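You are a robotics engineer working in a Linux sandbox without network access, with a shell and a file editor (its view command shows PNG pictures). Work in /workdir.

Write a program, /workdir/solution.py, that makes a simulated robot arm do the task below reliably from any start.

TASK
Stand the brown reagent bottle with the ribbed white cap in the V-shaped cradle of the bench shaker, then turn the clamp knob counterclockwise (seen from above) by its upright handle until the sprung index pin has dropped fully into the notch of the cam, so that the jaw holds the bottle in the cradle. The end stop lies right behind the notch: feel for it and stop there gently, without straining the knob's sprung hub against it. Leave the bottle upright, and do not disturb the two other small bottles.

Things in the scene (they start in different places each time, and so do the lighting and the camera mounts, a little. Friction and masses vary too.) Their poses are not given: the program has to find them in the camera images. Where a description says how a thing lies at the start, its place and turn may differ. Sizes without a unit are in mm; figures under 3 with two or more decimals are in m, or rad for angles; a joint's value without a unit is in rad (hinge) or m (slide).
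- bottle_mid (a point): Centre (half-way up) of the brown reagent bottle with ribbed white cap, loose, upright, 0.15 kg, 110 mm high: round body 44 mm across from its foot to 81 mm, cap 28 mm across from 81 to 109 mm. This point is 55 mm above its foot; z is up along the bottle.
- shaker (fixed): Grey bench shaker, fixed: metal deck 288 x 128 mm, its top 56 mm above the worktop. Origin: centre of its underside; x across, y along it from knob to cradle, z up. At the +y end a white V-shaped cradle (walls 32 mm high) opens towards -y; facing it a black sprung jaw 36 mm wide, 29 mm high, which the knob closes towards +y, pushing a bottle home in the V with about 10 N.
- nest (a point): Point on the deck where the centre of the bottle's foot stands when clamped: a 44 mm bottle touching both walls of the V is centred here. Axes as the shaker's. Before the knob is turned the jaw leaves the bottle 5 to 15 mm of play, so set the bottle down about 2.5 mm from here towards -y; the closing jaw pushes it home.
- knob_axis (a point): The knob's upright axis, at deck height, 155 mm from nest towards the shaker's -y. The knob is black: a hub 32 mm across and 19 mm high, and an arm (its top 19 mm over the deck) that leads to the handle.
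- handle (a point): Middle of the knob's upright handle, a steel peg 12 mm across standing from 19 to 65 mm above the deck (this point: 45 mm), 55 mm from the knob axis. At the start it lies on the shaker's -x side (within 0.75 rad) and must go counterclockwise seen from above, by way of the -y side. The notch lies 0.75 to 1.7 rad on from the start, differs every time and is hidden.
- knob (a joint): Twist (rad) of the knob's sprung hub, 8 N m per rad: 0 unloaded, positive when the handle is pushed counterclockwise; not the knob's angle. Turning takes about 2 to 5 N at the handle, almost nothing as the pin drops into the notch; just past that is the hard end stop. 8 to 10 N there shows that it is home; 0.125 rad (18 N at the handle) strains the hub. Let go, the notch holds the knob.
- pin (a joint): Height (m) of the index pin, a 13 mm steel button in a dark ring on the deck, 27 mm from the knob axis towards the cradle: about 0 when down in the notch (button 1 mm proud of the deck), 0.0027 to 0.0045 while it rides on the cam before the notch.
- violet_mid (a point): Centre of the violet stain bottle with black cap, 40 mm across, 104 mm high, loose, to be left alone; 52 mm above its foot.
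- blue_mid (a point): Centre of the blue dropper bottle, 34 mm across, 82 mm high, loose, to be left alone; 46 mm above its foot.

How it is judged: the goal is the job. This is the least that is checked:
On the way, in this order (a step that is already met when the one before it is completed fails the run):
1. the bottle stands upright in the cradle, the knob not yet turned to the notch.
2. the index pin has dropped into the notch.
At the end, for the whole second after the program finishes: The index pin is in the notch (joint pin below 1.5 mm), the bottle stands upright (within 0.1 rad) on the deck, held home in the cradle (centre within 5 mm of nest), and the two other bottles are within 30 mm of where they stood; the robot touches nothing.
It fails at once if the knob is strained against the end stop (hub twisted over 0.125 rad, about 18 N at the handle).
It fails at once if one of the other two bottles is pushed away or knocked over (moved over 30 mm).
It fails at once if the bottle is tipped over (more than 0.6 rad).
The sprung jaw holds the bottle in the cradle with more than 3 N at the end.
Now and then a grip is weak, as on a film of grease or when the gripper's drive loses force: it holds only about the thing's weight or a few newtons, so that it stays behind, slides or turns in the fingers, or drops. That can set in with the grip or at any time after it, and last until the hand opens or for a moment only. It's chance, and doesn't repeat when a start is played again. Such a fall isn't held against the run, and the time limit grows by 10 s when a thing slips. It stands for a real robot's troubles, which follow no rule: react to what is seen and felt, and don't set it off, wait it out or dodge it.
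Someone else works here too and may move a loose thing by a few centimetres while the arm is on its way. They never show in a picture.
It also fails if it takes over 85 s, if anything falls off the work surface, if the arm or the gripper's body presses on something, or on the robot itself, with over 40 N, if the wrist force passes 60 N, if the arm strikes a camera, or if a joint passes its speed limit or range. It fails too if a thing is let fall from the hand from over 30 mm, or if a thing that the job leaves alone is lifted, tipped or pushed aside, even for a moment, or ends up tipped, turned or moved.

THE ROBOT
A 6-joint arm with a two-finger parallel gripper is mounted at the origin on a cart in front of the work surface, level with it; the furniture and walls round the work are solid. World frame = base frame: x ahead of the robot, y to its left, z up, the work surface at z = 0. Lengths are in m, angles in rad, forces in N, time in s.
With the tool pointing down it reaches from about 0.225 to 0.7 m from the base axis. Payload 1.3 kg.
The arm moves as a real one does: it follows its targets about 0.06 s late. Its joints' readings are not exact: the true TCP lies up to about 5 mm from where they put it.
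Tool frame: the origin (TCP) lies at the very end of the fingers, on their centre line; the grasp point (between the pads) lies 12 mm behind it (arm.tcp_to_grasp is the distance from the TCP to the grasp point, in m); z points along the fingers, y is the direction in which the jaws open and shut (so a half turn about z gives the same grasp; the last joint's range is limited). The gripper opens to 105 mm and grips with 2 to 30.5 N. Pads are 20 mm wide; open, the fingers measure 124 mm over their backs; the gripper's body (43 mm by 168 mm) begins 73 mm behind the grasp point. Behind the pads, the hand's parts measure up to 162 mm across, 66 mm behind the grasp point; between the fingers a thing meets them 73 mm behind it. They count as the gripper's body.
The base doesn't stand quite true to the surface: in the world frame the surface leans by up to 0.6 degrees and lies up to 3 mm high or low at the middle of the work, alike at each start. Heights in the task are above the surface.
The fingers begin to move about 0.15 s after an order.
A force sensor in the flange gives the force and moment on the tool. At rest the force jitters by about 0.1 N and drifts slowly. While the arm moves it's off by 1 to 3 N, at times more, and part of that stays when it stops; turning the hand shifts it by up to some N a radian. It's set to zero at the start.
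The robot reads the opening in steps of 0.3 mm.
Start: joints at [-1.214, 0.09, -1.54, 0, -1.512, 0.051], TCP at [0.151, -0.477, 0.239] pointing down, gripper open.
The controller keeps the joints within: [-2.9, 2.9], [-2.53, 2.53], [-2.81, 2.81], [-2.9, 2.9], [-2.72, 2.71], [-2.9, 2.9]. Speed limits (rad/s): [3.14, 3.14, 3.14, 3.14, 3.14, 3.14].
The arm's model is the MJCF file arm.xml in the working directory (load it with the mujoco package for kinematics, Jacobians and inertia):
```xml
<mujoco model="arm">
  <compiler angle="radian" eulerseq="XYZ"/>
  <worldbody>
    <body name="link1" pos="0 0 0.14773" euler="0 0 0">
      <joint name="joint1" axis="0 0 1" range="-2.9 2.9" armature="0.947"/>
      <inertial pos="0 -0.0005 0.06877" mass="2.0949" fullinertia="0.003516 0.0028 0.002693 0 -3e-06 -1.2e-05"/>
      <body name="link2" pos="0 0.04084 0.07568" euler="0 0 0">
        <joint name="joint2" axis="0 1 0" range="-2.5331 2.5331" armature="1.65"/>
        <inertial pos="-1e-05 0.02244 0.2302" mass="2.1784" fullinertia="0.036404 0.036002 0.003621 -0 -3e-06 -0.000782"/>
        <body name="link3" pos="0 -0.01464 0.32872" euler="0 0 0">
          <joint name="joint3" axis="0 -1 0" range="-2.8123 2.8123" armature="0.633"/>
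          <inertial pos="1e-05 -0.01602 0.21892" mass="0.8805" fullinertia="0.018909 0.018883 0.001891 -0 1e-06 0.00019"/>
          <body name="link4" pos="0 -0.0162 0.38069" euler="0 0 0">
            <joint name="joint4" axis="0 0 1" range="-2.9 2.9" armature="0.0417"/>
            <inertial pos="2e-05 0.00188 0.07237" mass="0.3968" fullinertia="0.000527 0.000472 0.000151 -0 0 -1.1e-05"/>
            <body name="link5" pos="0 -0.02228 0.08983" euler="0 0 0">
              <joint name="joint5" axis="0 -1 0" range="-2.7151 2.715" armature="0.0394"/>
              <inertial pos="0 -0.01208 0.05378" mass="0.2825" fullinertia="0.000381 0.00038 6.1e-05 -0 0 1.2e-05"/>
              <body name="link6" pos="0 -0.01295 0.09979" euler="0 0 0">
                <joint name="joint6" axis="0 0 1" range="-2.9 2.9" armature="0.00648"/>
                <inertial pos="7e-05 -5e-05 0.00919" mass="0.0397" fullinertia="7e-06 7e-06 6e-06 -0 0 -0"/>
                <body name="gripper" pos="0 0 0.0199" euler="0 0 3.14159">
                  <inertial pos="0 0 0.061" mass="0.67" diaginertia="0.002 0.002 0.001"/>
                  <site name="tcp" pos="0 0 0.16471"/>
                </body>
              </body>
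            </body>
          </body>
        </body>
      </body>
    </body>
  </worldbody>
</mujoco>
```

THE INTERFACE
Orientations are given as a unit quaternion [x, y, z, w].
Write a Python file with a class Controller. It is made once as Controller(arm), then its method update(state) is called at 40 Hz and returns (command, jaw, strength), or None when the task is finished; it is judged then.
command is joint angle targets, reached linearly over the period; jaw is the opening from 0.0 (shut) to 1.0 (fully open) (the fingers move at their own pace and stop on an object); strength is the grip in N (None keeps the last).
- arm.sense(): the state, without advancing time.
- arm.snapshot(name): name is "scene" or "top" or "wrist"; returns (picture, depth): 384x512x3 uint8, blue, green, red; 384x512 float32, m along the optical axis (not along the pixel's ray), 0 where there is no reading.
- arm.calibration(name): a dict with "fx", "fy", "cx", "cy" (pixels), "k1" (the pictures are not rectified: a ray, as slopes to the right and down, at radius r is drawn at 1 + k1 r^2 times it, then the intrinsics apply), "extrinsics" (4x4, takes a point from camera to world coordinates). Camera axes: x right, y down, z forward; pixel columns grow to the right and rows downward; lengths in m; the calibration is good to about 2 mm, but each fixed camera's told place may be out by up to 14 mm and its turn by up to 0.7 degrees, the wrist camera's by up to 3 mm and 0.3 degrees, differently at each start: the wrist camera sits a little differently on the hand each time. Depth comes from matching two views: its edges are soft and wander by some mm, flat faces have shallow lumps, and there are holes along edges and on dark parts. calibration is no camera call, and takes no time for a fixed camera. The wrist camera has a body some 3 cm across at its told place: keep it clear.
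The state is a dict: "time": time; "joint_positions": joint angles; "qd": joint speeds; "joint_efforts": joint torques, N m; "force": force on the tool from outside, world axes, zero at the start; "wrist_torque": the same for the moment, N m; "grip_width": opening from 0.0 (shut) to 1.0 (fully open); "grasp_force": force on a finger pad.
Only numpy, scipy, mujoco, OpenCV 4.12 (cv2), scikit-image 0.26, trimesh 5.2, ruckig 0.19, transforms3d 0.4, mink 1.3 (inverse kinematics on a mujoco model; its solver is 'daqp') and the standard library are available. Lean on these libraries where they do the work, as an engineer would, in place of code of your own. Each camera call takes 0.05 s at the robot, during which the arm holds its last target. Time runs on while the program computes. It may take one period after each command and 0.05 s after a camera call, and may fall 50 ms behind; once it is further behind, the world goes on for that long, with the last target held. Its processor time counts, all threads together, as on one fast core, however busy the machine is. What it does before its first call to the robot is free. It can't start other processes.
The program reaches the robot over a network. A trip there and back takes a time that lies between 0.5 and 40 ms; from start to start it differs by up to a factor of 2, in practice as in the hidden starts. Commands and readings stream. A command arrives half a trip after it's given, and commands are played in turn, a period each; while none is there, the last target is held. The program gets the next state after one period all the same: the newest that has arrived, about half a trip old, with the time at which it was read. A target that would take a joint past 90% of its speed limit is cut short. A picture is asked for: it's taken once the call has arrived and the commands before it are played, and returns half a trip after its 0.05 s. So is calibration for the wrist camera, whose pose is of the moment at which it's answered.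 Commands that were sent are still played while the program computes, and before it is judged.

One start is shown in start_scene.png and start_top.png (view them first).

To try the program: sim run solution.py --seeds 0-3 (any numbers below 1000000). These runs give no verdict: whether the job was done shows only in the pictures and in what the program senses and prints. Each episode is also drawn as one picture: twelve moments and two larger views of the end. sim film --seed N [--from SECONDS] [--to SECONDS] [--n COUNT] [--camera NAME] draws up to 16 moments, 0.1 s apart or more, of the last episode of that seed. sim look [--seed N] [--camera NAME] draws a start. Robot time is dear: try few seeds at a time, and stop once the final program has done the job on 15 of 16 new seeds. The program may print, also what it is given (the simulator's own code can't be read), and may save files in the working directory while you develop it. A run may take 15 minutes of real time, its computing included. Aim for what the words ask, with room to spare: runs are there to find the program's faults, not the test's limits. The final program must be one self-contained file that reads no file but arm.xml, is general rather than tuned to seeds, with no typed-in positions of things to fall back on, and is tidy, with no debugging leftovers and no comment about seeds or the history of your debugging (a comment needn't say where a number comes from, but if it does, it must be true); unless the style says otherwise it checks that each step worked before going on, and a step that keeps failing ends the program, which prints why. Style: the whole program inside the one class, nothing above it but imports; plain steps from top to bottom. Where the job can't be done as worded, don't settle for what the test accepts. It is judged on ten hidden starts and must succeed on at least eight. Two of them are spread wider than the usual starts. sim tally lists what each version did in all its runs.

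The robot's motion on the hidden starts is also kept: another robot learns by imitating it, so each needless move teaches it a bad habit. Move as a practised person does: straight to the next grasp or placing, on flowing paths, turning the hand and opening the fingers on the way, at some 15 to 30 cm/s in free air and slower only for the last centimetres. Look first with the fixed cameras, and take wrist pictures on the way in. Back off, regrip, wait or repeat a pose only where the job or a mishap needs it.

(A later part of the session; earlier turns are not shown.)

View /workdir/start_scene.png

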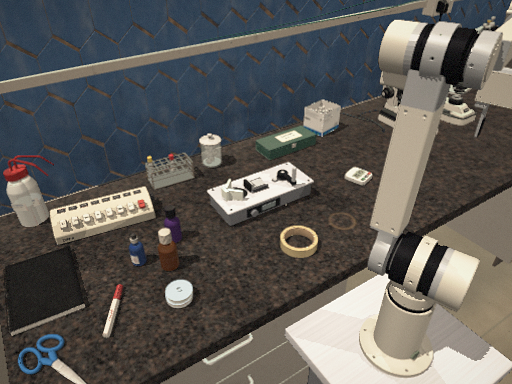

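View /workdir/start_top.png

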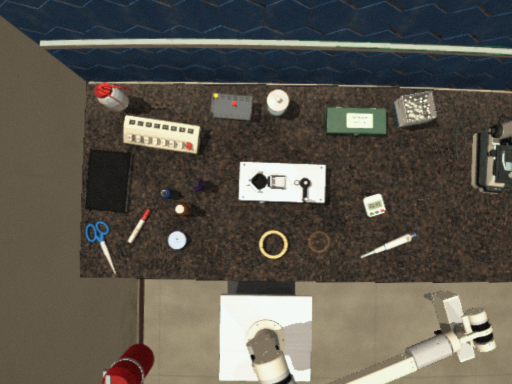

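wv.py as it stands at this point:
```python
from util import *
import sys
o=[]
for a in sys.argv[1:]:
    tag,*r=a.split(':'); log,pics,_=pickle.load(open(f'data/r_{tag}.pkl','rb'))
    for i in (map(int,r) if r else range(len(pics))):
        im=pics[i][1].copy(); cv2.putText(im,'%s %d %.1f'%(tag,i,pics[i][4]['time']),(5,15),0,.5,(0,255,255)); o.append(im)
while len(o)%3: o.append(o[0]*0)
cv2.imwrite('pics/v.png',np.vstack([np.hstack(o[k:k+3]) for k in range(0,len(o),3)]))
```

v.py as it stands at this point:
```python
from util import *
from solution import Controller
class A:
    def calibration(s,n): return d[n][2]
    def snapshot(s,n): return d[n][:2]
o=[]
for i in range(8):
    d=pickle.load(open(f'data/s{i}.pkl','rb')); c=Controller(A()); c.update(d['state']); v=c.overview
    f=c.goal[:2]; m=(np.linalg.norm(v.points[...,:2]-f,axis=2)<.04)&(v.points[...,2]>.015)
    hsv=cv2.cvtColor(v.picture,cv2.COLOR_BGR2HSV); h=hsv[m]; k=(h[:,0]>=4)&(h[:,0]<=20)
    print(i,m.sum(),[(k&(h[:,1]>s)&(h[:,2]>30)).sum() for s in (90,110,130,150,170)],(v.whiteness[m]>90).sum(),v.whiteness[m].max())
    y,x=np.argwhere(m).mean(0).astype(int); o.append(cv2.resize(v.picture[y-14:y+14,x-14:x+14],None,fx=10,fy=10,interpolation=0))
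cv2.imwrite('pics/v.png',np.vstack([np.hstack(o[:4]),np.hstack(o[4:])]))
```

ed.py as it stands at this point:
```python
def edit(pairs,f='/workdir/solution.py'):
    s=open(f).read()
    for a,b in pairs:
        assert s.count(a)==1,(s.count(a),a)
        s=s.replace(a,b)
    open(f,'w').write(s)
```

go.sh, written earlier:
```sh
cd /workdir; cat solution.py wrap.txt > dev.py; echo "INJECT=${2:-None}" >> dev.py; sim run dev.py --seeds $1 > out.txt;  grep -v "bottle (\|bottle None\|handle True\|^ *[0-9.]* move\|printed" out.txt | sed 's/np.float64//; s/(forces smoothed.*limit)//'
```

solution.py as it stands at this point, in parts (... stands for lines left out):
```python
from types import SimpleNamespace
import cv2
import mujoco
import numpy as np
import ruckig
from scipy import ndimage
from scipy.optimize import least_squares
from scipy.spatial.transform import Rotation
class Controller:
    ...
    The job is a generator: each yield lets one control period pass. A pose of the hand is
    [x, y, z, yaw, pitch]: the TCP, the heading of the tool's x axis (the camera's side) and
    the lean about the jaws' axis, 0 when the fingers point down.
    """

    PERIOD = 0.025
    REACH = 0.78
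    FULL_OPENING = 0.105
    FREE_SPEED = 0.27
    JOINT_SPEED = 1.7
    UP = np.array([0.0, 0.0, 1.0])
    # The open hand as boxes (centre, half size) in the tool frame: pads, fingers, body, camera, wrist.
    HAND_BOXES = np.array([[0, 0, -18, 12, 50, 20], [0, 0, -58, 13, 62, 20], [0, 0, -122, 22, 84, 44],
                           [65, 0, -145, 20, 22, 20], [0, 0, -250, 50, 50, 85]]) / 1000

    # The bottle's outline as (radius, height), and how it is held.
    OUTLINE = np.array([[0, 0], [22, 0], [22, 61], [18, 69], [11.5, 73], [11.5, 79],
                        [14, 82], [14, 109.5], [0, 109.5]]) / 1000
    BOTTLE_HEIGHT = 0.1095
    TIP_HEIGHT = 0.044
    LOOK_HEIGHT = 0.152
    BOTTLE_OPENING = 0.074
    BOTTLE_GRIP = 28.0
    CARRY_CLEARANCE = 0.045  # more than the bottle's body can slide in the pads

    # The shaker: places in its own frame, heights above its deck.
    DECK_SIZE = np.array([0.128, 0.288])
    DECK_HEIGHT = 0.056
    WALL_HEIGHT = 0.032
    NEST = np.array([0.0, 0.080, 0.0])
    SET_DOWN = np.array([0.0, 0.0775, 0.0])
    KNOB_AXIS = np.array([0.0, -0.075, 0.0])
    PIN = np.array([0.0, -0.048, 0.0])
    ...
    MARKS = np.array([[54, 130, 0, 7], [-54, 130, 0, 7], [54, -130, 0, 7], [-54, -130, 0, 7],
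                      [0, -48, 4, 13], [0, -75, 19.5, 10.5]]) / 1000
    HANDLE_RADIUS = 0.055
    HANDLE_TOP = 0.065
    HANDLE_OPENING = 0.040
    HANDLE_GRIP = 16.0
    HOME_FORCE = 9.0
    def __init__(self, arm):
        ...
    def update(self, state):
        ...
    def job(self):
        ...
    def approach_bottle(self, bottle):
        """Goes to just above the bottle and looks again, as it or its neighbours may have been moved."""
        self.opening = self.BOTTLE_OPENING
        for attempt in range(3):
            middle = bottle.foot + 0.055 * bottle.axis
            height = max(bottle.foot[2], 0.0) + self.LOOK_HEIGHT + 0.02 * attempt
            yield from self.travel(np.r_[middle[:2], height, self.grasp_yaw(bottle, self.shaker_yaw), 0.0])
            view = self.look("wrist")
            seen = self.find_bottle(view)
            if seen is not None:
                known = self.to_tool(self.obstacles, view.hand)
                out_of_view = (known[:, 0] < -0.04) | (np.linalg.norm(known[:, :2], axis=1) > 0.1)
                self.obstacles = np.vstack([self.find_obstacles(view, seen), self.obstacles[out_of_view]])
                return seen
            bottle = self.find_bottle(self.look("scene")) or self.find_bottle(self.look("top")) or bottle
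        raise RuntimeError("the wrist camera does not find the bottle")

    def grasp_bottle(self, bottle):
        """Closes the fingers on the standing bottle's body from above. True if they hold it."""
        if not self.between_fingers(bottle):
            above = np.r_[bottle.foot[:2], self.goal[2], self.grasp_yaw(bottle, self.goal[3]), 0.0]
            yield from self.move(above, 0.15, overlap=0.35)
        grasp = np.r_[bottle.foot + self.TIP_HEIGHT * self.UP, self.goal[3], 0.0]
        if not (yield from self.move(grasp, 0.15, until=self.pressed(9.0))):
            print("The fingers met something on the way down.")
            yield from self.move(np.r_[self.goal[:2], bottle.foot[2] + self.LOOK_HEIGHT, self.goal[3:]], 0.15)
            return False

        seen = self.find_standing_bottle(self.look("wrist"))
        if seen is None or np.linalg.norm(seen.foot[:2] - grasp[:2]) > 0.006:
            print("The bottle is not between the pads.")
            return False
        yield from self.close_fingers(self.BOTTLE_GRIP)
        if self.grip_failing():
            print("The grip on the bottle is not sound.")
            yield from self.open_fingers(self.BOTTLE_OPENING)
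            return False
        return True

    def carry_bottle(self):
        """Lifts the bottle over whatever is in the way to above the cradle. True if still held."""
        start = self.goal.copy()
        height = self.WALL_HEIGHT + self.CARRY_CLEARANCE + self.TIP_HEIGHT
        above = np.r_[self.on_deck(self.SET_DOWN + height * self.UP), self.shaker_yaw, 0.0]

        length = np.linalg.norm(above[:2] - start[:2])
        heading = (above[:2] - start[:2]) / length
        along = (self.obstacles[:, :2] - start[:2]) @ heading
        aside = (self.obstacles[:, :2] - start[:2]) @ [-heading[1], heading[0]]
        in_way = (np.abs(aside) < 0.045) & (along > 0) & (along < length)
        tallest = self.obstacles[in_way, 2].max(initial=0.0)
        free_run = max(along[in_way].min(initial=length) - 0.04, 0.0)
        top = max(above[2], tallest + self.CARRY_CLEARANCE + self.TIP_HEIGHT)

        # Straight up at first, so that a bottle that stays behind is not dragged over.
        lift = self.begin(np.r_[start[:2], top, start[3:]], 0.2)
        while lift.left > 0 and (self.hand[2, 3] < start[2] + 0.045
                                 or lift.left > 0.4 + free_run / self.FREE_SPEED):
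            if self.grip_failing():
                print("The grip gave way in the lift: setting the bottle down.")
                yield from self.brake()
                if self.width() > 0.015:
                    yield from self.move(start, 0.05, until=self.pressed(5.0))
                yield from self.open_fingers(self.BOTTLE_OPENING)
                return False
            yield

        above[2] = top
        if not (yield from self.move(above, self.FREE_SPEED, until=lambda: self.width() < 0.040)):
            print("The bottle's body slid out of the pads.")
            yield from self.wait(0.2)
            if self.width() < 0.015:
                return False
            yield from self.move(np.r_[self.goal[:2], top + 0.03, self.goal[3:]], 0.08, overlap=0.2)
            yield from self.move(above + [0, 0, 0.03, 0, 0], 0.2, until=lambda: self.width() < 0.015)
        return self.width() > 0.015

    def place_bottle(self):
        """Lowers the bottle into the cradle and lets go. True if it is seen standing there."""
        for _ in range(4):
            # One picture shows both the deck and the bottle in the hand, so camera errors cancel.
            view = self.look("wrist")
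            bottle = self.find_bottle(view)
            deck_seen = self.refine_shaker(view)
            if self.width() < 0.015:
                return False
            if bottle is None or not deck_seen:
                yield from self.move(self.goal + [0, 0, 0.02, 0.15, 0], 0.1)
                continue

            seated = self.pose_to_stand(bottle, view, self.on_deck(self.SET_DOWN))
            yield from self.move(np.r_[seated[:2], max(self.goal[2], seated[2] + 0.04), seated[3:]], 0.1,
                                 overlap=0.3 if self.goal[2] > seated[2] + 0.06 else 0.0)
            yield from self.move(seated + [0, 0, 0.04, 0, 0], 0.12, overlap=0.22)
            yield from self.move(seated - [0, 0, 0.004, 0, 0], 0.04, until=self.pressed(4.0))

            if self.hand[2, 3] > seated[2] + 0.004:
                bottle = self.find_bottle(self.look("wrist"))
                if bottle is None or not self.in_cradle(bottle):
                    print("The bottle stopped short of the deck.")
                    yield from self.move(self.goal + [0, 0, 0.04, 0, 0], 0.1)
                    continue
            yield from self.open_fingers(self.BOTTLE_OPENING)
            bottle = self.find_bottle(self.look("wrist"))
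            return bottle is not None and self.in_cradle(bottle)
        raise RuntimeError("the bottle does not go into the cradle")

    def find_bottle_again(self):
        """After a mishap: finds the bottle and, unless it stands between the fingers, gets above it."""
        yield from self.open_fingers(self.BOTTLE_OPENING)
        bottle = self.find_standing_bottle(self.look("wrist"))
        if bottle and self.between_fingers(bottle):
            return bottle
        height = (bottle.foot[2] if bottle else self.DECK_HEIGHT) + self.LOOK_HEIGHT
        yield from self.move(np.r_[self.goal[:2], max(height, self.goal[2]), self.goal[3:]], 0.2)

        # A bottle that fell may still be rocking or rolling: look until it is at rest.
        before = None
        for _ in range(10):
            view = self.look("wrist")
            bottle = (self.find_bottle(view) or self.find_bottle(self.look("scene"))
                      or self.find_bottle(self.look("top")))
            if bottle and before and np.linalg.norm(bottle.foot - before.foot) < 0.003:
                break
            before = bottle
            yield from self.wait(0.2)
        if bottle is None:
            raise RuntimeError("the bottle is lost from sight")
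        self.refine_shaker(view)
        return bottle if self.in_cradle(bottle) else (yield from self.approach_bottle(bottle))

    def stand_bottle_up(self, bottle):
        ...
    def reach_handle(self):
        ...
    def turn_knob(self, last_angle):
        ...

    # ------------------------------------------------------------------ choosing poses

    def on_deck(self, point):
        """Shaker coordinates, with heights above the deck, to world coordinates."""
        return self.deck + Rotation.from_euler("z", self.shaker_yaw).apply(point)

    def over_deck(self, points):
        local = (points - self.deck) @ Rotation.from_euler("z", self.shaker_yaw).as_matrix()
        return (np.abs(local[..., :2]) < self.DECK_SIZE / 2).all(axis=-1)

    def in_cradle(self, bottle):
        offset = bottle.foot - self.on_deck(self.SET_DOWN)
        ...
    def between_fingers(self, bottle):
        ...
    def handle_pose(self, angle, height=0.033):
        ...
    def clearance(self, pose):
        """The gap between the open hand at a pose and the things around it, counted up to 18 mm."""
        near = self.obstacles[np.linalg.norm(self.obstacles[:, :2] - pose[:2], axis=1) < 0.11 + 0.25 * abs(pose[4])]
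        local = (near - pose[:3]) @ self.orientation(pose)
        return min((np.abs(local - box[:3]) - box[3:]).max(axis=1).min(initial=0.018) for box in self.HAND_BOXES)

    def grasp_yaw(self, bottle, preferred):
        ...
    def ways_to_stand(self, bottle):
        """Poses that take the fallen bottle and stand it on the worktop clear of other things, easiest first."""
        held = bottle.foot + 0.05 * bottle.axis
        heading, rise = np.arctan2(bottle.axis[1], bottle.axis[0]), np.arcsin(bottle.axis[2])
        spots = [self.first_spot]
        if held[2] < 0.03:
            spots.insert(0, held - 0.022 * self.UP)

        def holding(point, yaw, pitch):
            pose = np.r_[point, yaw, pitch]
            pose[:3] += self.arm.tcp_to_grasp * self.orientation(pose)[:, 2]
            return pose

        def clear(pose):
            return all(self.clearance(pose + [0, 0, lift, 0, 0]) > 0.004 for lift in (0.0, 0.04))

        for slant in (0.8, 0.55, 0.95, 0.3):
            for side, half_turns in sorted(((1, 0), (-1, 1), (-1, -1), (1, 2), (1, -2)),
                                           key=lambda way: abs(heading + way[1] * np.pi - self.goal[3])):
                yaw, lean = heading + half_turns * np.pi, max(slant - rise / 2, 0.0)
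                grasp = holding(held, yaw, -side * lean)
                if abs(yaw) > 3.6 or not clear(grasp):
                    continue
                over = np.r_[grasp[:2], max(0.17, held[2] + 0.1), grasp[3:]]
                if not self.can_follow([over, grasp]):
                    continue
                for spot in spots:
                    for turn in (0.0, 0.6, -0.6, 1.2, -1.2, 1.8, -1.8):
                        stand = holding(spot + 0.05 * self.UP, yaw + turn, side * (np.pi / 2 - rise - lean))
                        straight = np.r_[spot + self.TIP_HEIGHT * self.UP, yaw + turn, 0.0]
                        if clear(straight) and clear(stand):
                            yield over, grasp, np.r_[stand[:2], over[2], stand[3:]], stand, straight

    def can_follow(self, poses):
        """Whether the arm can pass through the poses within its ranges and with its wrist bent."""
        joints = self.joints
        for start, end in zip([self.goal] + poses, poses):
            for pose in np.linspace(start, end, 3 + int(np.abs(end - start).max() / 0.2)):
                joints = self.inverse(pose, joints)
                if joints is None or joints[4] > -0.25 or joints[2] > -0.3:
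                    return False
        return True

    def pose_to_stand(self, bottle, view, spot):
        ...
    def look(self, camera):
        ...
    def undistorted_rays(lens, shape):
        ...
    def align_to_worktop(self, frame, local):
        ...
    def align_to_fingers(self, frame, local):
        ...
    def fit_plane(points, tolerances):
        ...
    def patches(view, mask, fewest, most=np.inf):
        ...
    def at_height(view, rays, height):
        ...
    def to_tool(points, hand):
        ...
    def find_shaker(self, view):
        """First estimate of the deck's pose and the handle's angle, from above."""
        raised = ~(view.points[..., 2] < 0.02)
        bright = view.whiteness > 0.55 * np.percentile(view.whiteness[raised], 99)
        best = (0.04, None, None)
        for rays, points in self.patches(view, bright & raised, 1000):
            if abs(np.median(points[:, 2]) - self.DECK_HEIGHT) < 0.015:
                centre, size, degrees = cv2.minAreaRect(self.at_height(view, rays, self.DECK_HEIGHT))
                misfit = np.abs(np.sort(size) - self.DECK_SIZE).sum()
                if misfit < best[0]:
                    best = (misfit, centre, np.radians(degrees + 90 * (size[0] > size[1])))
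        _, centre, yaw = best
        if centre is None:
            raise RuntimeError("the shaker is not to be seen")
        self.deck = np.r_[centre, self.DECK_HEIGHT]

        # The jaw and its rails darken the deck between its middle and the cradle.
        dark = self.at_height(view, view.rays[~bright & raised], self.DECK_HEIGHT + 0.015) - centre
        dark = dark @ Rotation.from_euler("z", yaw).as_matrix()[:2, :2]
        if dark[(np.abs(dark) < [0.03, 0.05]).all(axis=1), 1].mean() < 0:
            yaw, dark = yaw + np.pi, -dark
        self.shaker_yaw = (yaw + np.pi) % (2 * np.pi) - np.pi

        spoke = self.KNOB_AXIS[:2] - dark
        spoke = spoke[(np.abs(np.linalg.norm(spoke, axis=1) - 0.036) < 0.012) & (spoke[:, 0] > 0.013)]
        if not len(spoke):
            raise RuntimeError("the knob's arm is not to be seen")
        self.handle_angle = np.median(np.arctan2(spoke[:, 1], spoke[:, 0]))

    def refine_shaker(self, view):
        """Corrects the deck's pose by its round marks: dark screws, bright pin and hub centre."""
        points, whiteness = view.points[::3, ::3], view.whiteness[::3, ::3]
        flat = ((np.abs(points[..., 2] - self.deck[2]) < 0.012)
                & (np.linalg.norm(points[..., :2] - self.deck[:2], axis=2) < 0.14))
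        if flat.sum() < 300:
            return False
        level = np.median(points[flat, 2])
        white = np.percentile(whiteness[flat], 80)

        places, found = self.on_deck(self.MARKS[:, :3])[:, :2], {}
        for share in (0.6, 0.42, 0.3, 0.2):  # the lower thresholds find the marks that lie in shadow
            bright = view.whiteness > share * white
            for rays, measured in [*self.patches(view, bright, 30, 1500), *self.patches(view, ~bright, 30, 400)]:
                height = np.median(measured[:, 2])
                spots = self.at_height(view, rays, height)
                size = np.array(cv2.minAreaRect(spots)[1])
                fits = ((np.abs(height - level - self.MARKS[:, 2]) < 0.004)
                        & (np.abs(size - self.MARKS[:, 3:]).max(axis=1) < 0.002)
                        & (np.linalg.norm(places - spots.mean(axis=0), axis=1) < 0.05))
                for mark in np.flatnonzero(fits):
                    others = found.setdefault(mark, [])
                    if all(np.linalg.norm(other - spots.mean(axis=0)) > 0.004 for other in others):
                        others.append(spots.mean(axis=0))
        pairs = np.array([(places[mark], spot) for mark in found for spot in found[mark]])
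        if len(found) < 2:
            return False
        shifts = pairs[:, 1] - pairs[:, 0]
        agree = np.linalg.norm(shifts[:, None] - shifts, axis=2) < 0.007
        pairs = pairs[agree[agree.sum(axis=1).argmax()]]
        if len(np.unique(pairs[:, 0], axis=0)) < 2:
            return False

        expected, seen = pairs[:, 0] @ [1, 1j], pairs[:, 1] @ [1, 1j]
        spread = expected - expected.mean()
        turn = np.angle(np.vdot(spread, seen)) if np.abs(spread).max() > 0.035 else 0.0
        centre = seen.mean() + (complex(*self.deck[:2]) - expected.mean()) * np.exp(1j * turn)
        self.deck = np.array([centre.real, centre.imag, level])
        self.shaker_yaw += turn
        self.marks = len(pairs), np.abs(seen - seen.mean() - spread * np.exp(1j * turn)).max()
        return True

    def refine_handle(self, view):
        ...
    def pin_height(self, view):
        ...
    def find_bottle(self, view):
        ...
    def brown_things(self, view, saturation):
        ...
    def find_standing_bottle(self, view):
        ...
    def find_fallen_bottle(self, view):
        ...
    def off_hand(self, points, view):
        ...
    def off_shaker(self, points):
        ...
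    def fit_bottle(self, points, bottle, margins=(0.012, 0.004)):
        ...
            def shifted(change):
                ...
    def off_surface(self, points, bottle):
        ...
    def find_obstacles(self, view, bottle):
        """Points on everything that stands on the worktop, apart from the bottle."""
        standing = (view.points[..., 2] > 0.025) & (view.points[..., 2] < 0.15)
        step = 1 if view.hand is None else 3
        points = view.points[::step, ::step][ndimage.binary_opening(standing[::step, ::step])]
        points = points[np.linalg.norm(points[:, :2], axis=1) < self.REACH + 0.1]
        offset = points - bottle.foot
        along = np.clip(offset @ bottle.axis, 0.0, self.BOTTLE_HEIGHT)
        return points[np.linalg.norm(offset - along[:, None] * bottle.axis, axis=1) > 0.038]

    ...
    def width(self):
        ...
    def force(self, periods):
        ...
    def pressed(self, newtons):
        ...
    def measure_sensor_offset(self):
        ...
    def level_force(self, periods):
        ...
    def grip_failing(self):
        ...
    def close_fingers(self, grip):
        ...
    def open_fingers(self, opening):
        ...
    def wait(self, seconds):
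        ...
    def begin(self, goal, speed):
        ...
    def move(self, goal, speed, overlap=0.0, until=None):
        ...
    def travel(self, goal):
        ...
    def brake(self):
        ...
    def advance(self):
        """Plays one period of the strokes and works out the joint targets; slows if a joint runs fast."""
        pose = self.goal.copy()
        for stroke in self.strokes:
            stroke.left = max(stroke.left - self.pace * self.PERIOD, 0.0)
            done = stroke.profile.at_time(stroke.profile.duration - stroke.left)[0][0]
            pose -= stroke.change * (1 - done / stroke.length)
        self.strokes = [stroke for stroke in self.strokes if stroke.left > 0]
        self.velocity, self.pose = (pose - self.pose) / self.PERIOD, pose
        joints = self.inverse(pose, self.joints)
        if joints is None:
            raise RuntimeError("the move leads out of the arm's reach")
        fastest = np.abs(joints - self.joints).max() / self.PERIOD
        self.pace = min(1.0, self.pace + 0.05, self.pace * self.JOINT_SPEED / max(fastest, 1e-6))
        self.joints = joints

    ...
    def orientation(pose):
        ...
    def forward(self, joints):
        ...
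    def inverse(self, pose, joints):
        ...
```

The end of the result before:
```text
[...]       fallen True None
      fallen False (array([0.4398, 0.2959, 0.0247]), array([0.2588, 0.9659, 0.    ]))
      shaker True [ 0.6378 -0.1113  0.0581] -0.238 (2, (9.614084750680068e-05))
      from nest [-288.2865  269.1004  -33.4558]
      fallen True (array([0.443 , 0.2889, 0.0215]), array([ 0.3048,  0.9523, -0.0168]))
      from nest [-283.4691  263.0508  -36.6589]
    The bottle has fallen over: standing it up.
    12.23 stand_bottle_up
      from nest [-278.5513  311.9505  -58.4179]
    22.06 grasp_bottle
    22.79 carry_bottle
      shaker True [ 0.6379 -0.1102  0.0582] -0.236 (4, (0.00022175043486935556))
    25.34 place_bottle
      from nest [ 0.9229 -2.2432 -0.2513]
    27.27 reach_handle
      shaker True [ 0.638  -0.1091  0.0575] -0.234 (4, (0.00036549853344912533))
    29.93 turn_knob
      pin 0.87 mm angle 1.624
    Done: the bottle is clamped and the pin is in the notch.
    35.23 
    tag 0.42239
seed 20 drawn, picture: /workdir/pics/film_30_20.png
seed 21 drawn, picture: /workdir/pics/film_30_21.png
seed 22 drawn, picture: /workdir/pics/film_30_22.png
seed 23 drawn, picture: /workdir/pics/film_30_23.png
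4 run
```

```bash
cd /workdir; python3 wv.py 0.44688:1:3:4:5:7:10; cat > v.py <<'E'
import pickle,numpy as np,glob
np.set_printoptions(precision=3,suppress=True)
for tag,t in [('0.42914',3.2),('0.44349',2.6),('0.41934',3.9),('0.44039',3.4),('0.44688',3.0),('0.42239',3.4)]:
    log,pics,_=pickle.load(open(f'data/r_{tag}.pkl','rb')); l=min(log,key=lambda l:abs(l['time']-t)); h=min(log,key=lambda l:abs(l['time']-pics[1][4]['time']))
    d=l['T'][:3,3]-np.r_[h['pose'][:2],.055]; print(tag,t,pics[1][4]['time'],d,np.linalg.norm(d))
E
python3 v.py
```

View /workdir/pics/v.png

View /workdir/pics/film_30_23.png

```text
0.42914 3.2 3.575 [-0.019 -0.038  0.141] 0.14719843054637433
0.44349 2.6 3.55 [-0.086 -0.166  0.183] 0.261619545630812
0.41934 3.9 4.325 [-0.014 -0.03   0.136] 0.1404368106390475
0.44039 3.4 4.275 [-0.051 -0.139  0.183] 0.2356888316276988
0.44688 3.0 3.75 [-0.063 -0.107  0.178] 0.2166504838005362
0.42239 3.4 4.225 [-0.058 -0.128  0.183] 0.23078498151058027
```

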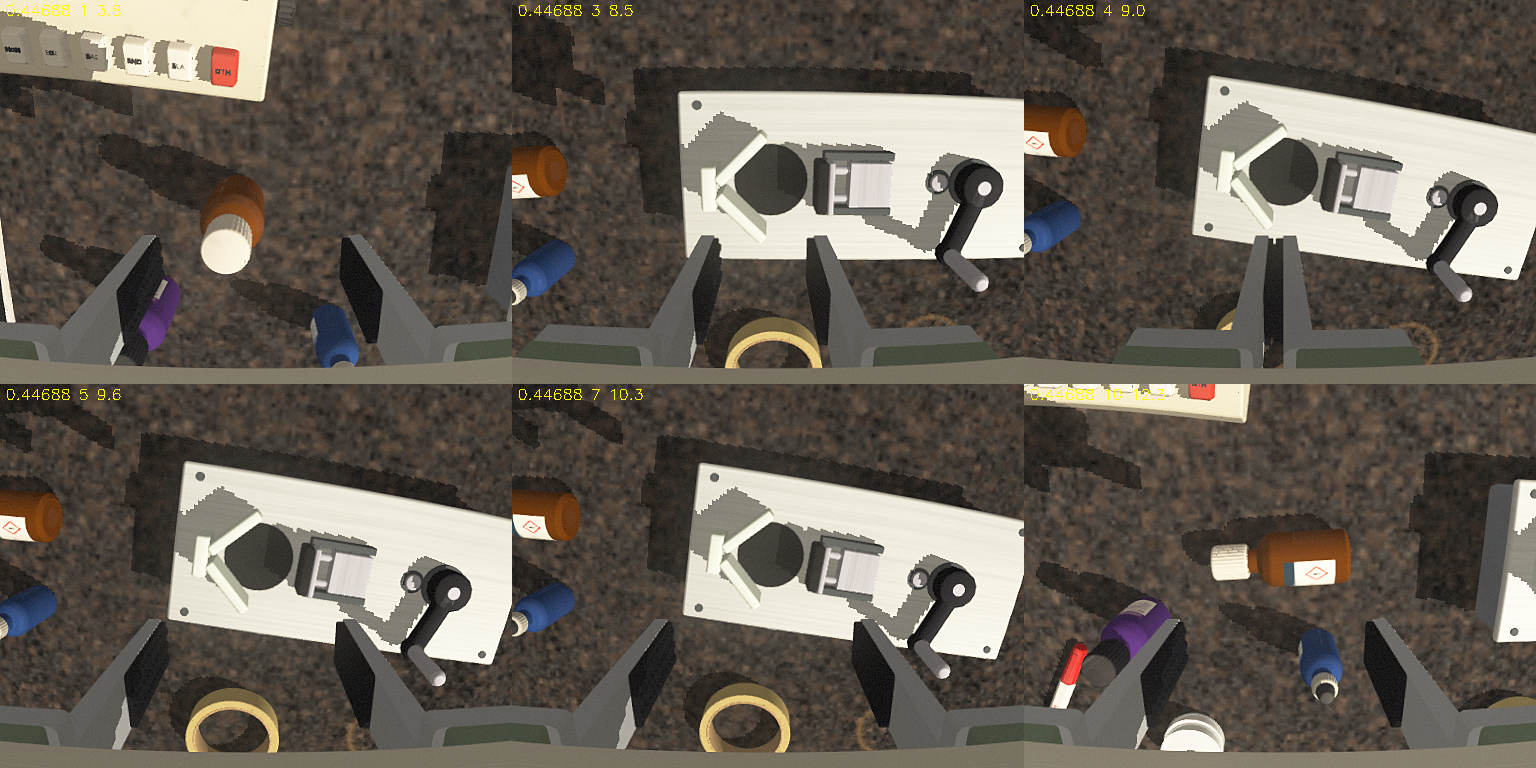

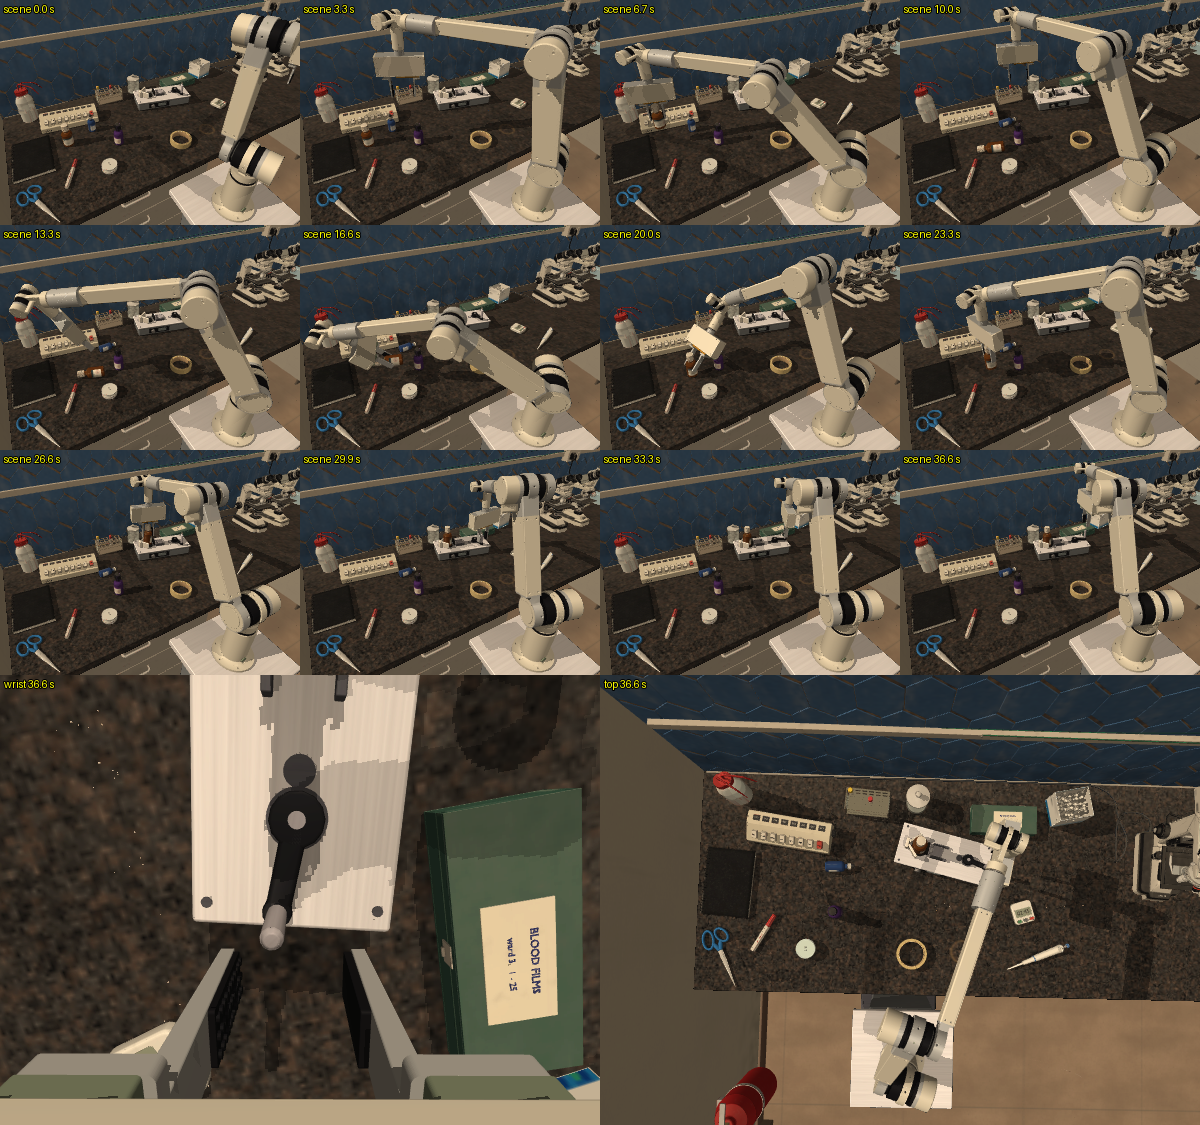

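```bash
cd /workdir; python3 - <<'E'
from ed import edit
s=open('solution.py').read()
def sub(s,a,b,new): i=s.index(a); j=s.index(b,i); return s[:i]+new+s[j:]
s=sub(s,'        raised = ~(view.points','        spoke = spoke[(np.abs(np.linalg.norm(spoke, axis=1) - 0.036)','''        heights = view.points[..., 2]
        raised = ~(heights < 0.02)  # pixels without depth count as raised
        white = np.percentile(view.whiteness[raised], 99)
        best = (0.04, None, None)
        for share in (0.55, 0.33, 0.0):  # the lower thresholds hold a shadowed deck together
            mask = ndimage.binary_opening(raised & ~(heights > 0.08) & (view.whiteness >= share * white))
            for rays, points in self.patches(view, mask, 1000, 8000):
                if abs(np.median(points[:, 2]) - self.DECK_HEIGHT) < 0.015:
                    centre, size, degrees = cv2.minAreaRect(self.at_height(view, rays, self.DECK_HEIGHT))
                    misfit = np.abs(np.sort(size) - self.DECK_SIZE).sum() + 0.01 * (0.55 - share)
                    if misfit < best[0]:
                        best = (misfit, centre, np.radians(degrees + 90 * (size[0] > size[1])))
        _, centre, yaw = best
        if centre is None:
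            raise RuntimeError("the shaker is not to be seen")
        self.deck = np.r_[centre, self.DECK_HEIGHT]

        # The jaw and its slide stand between the deck's middle and the cradle.
        local = (view.points[heights > 0.04] - self.deck) @ Rotation.from_euler("z", yaw).as_matrix()
        local = local[(np.abs(local[:, :2]) < [0.02, 0.045]).all(axis=1)]
        if local[local[:, 1] > 0, 2].mean() < local[local[:, 1] < 0, 2].mean():
            yaw += np.pi
        self.shaker_yaw = (yaw + np.pi) % (2 * np.pi) - np.pi

        dark = self.at_height(view, view.rays[raised & (view.whiteness < 0.36 * white)], self.DECK_HEIGHT + 0.017)
        spoke = self.KNOB_AXIS[:2] - (dark - centre) @ Rotation.from_euler("z", yaw).as_matrix()[:2, :2]
''')
s=sub(s,'        self.marks =','        return True','')
open('solution.py','w').write(s)
edit([
('''        local = (near - pose[:3]) @ self.orientation(pose)
        return min((np.abs(local - box[:3]) - box[3:]).max(axis=1).min(initial=0.018) for box in self.HAND_BOXES)
''','''        turn = self.orientation(pose)
        local = (near - pose[:3]) @ turn
        gaps = [(np.abs(local - box[:3]) - box[3:]).max(axis=1).min(initial=0.018) for box in self.HAND_BOXES]
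        undersides = pose[2] + self.HAND_BOXES[2:] @ np.r_[turn[2], -np.abs(turn[2])]
        return min(*gaps, undersides.min() - self.LOW_CLUTTER)
'''),
('(view.points[..., 2] > 0.025) & (view.points[..., 2] < 0.15)','(view.points[..., 2] > self.LOW_CLUTTER) & (view.points[..., 2] < 0.15)'),
('''    FULL_OPENING =''','''    LOW_CLUTTER = 0.022  # things lower than this are not mapped as obstacles
    FULL_OPENING ='''),
('''        points = points[np.linalg.norm(points[:, :2], axis=1) < self.REACH + 0.1]
''','''        points = points[(np.linalg.norm(points[:, :2], axis=1) < self.REACH + 0.1) & self.off_hand(points, view)]
'''),
('for slant in (0.8, 0.55, 0.95, 0.3):','for slant in (0.8, 0.55, 0.95, 0.3, 0.1):'),
('''            if self.width() < 0.015:
                return False
            if bottle is None or not''','''            if self.width() < 0.015 or (bottle is None and self.state["grasp_force"] < 0.5):
                return False
            if bottle is None or not'''),
('''            bottle = self.find_bottle(view)
            deck_seen''','''            bottle = self.find_standing_bottle(view)
            deck_seen'''),
('np.linalg.norm(bottle.foot - before.foot) < 0.003','np.linalg.norm(self.middle(bottle) - self.middle(before)) < 0.004'),
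('''            middle = bottle.foot + 0.055 * bottle.axis
            height = max(bottle.foot[2], 0.0) + self.LOOK_HEIGHT + 0.02 * attempt
            yield from self.travel(np.r_[middle[:2], height, self.grasp_yaw(bottle, self.shaker_yaw), 0.0])
''','''            height = max(bottle.foot[2], 0.0) + self.LOOK_HEIGHT + 0.02 * attempt
            yaw = self.grasp_yaw(bottle, self.shaker_yaw)
            yield from self.travel(np.r_[self.middle(bottle)[:2], height, yaw, 0.0])
'''),
('held = bottle.foot + 0.05 * bottle.axis','held = self.middle(bottle)'),
('spot + 0.05 * self.UP','spot + self.BODY_MIDDLE * self.UP'),
('''    TIP_HEIGHT = 0.044
    LOOK_HEIGHT = 0.152
''','''    BODY_MIDDLE = 0.045
    TIP_HEIGHT = 0.044  # of the fingertips above its foot, clear of the cradle's walls
    LOOK_HEIGHT = 0.152
'''),
('''    def over_deck(''','''    def middle(self, bottle):
        return bottle.foot + self.BODY_MIDDLE * bottle.axis

    def over_deck('''),
('''            stroke.left = max(''','''            stroke.left = max('''),
])
E
cat > off4.py <<'E'
import pickle,numpy as np,time,sys,glob
from solution import Controller
np.set_printoptions(precision=4,suppress=True,linewidth=200)
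class A:
    tcp_to_grasp=.0115
    def calibration(s,n): return p[3]
    def snapshot(s,n): return p[1:3]
for f in sorted(glob.glob('data/r_*')):
    log,pics,m=pickle.load(open(f,'rb')); c=Controller(A()); c.mount=m; o=[]
    for shade in (0,1):
        p=list(pics[0]); p[1]=p[1].copy()
        if shade: p[1][:,270:300]=p[1][:,270:300]*.42
        v=c.look('top'); c.find_shaker(v); o+=[c.deck[:2],'%.3f %.2f'%(c.shaker_yaw,c.handle_angle)]
    k=[l for l in log if l['ph']=='turn_knob']; print(f,*o,'true %.2f'%(k[0]['pose'][3]-c.shaker_yaw) if k else '')
    if '44688' in f:
        b=c.find_bottle(v); c.first_spot=b.foot; ob=c.find_obstacles(v,b); p=pics[10]; c.state=p[4]; v=c.look('wrist'); b=c.find_bottle(v); c.obstacles=np.vstack([ob,c.find_obstacles(v,b)])
        c.goal=log[-1]['pose']; c.joints=p[4]['joint_positions']; t=time.time()
        print(next((w for w in c.ways_to_stand(b) if c.can_follow([w[0],w[1],w[0],*w[2:]])),None),time.time()-t)
E
python3 off4.py
sed -i "s/^        try: r=super().update(s)/        if INJECT and len(INJECT)>6 and 0<=s['time']-getattr(self,'t0',1e9)<INJECT[3]+.15: s=dict(s,grasp_force=28.)\n&/" wrap.txt
sh go.sh 24 "('turn_knob',1.5,1.5,6,0,2.5)"; sh go.sh 25 "('carry_bottle',0,0,0.3,46,None,1)"; sh go.sh 26 "('place_bottle',0.3,0.3,0.1,46,None,1)"; sh go.sh 27 "('carry_bottle',1.0,1.0,0.04,45,None,1)"
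```

```text
data/r_0.41337.pkl [ 0.6202 -0.1182] -0.282 -0.02 [ 0.6203 -0.1182] -0.279 -0.02 true -0.06
data/r_0.41538.pkl [ 0.564  -0.1343] 0.182 0.13 [ 0.5641 -0.1351] 0.187 0.10 true 0.15
data/r_0.41668.pkl [ 0.5598 -0.0799] -0.149 -0.59 [ 0.5609 -0.0796] -0.151 -0.56 true -0.46
data/r_0.41703.pkl [ 0.465  -0.0549] -0.209 -0.36 [ 0.4642 -0.0546] -0.206 -0.39 true -0.30
data/r_0.41934.pkl [0.6057 0.0625] 0.123 0.40 [0.6045 0.0639] 0.125 0.44 true 0.45
data/r_0.42089.pkl [ 0.5771 -0.0801] -0.085 0.53 [ 0.578  -0.0807] -0.087 0.49 true 0.52
data/r_0.42239.pkl [ 0.6256 -0.1158] -0.248 0.37 [ 0.6265 -0.1162] -0.246 0.35 true 0.36
data/r_0.42914.pkl [ 0.4888 -0.0527] -0.250 0.26 [ 0.4878 -0.0529] -0.250 0.25 true 0.23
data/r_0.42987.pkl [ 0.6141 -0.0993] -0.219 -0.27 [ 0.613  -0.0993] -0.220 -0.30 true -0.21
data/r_0.43537.pkl [ 0.5849 -0.1024] -0.169 0.00 [ 0.5844 -0.1019] -0.161 0.01 true 0.04
data/r_0.43605.pkl [0.6188 0.0116] 0.223 -0.25 [0.6193 0.0116] 0.218 -0.32 true -0.21
data/r_0.43723.pkl [ 0.5189 -0.1513] 0.054 0.28 [ 0.5218 -0.1513] 0.059 0.24 true 0.27
data/r_0.43892.pkl [ 0.6034 -0.0385] -0.254 0.34 [ 0.6    -0.0377] -0.272 0.29 true 0.43
data/r_0.43992.pkl [0.5857 0.0071] -0.263 -0.03 [0.5859 0.0077] -0.266 -0.00 true 0.04
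data/r_0.44039.pkl [0.513  0.0118] -0.159 -0.18 [0.5134 0.0119] -0.162 -0.14 true -0.11
data/r_0.44349.pkl [ 0.603  -0.1611] 0.027 -0.47 [ 0.6058 -0.1628] 0.020 -0.47 true -0.41
data/r_0.44612.pkl [ 0.6208 -0.0733] -0.300 0.58 [ 0.62   -0.0725] -0.289 0.58 true 0.54
data/r_0.44688.pkl [ 0.518  -0.0935] -0.001 -0.44 [ 0.5183 -0.0943] -0.017 -0.45 
None 0.0143890380859375
seed 24: ran (21.55 s)
  peaks : {'wrist_N': 8.4, 'joint_speed': 0.37}; upsets: ['reagent_amber was moved 35 mm at 2.8 s']
      shaker [ 0.5892 -0.0857  0.056 ] 0.006 -0.020
    0.00 approach_bottle
    3.62 grasp_bottle
    5.78 carry_bottle
    The grip gave way in the lift: setting the bottle down.
      6.01 weak True 8.1 N 43.9 mm
      6.28 weak False 7.9 N 43.9 mm
      from nest [-100.8498  227.8294  -58.9922]
    6.58 grasp_bottle
    7.27 carry_bottle
      shaker True [ 0.6019 -0.1007  0.0541] -0.016 
    9.19 place_bottle
      from nest [ 0.8179 -2.66    0.3025]
    11.32 reach_handle
      shaker True [ 0.6011 -0.0989  0.0543] -0.016 
    14.02 turn_knob
      inject at 15.52
      15.62 weak True 2.4 N 11.9 mm
    The handle is forcing the fingers apart: gripping again.
      16.22 weak False 2.5 N 14.9 mm
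      pin 4.32 mm angle 0.704
      16.95 weak True 2.1 N 11.9 mm
    The handle is forcing the fingers apart: gripping again.
      19.15 weak False 2.5 N 14.9 mm
      pin 0.91 mm angle 1.368
    Done: the bottle is clamped and the pin is in the notch.
    20.20 
    tag 0.43513
seed 24 drawn, picture: /workdir/pics/film_31_24.png
1 run
seed 25: ran (22.57 s)
  peaks : {'wrist_N': 12.25, 'joint_speed': 0.53}
      shaker [ 0.4636 -0.0108  0.056 ] -0.090 -0.613
    0.00 approach_bottle
    3.42 grasp_bottle
    5.38 carry_bottle
      inject at 5.38
    The grip gave way in the lift: setting the bottle down.
      from nest [-59.8745 153.6145 -58.603 ]
    6.68 grasp_bottle
    7.91 carry_bottle
      shaker True [ 0.4716 -0.017   0.0544] -0.093 
    9.73 place_bottle
      from nest [ 0.728  -2.3981  0.1448]
    11.67 reach_handle
      shaker True [ 0.4712 -0.0155  0.0545] -0.094 
    14.14 turn_knob
      pin 0.83 mm angle 1.220
    Done: the bottle is clamped and the pin is in the notch.
    21.22 
    tag 0.41978
seed 25 drawn, picture: /workdir/pics/film_32_25.png
1 run
seed 26: ran (17.32 s)
  peaks : {'wrist_N': 16.71, 'joint_speed': 0.34}
      shaker [ 0.4859 -0.0182  0.056 ] 0.088 0.321
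    0.00 approach_bottle
    3.65 grasp_bottle
    5.33 carry_bottle
      shaker True [ 0.5027 -0.0261  0.0552] 0.093 
    7.33 place_bottle
      inject at 7.63
      from nest [ 4.4644 -5.6032  0.7451]
      from nest [ 4.6562 -5.2141 -0.0314]
    8.49 reach_handle
      shaker True [ 0.5031 -0.0247  0.0553] 0.092 
    10.87 turn_knob
      pin 1.07 mm angle 1.453
    Done: the bottle is clamped and the pin is in the notch.
    15.97 
    tag 0.41189
seed 26 drawn, picture: /workdir/pics/film_33_26.png
1 run
seed 27: ran (17.54 s)
  peaks : {'wrist_N': 10.64, 'joint_speed': 0.4}; upsets: ['reagent_amber was moved 32 mm at 2.6 s']
      shaker [ 0.5688 -0.0839  0.056 ] -0.115 0.533
    0.00 approach_bottle
    3.50 grasp_bottle
    5.26 carry_bottle
      inject at 6.26
      shaker True [ 0.5699 -0.0978  0.054 ] -0.118 
    6.96 place_bottle
      from nest [ 1.0748 -2.8872 -0.0619]
    8.96 reach_handle
      shaker True [ 0.5699 -0.0956  0.0536] -0.116 
    11.54 turn_knob
      pin 0.90 mm angle 1.583
    Done: the bottle is clamped and the pin is in the notch.
    16.19 
    tag 0.43182
seed 27 drawn, picture: /workdir/pics/film_34_27.png
1 run
```

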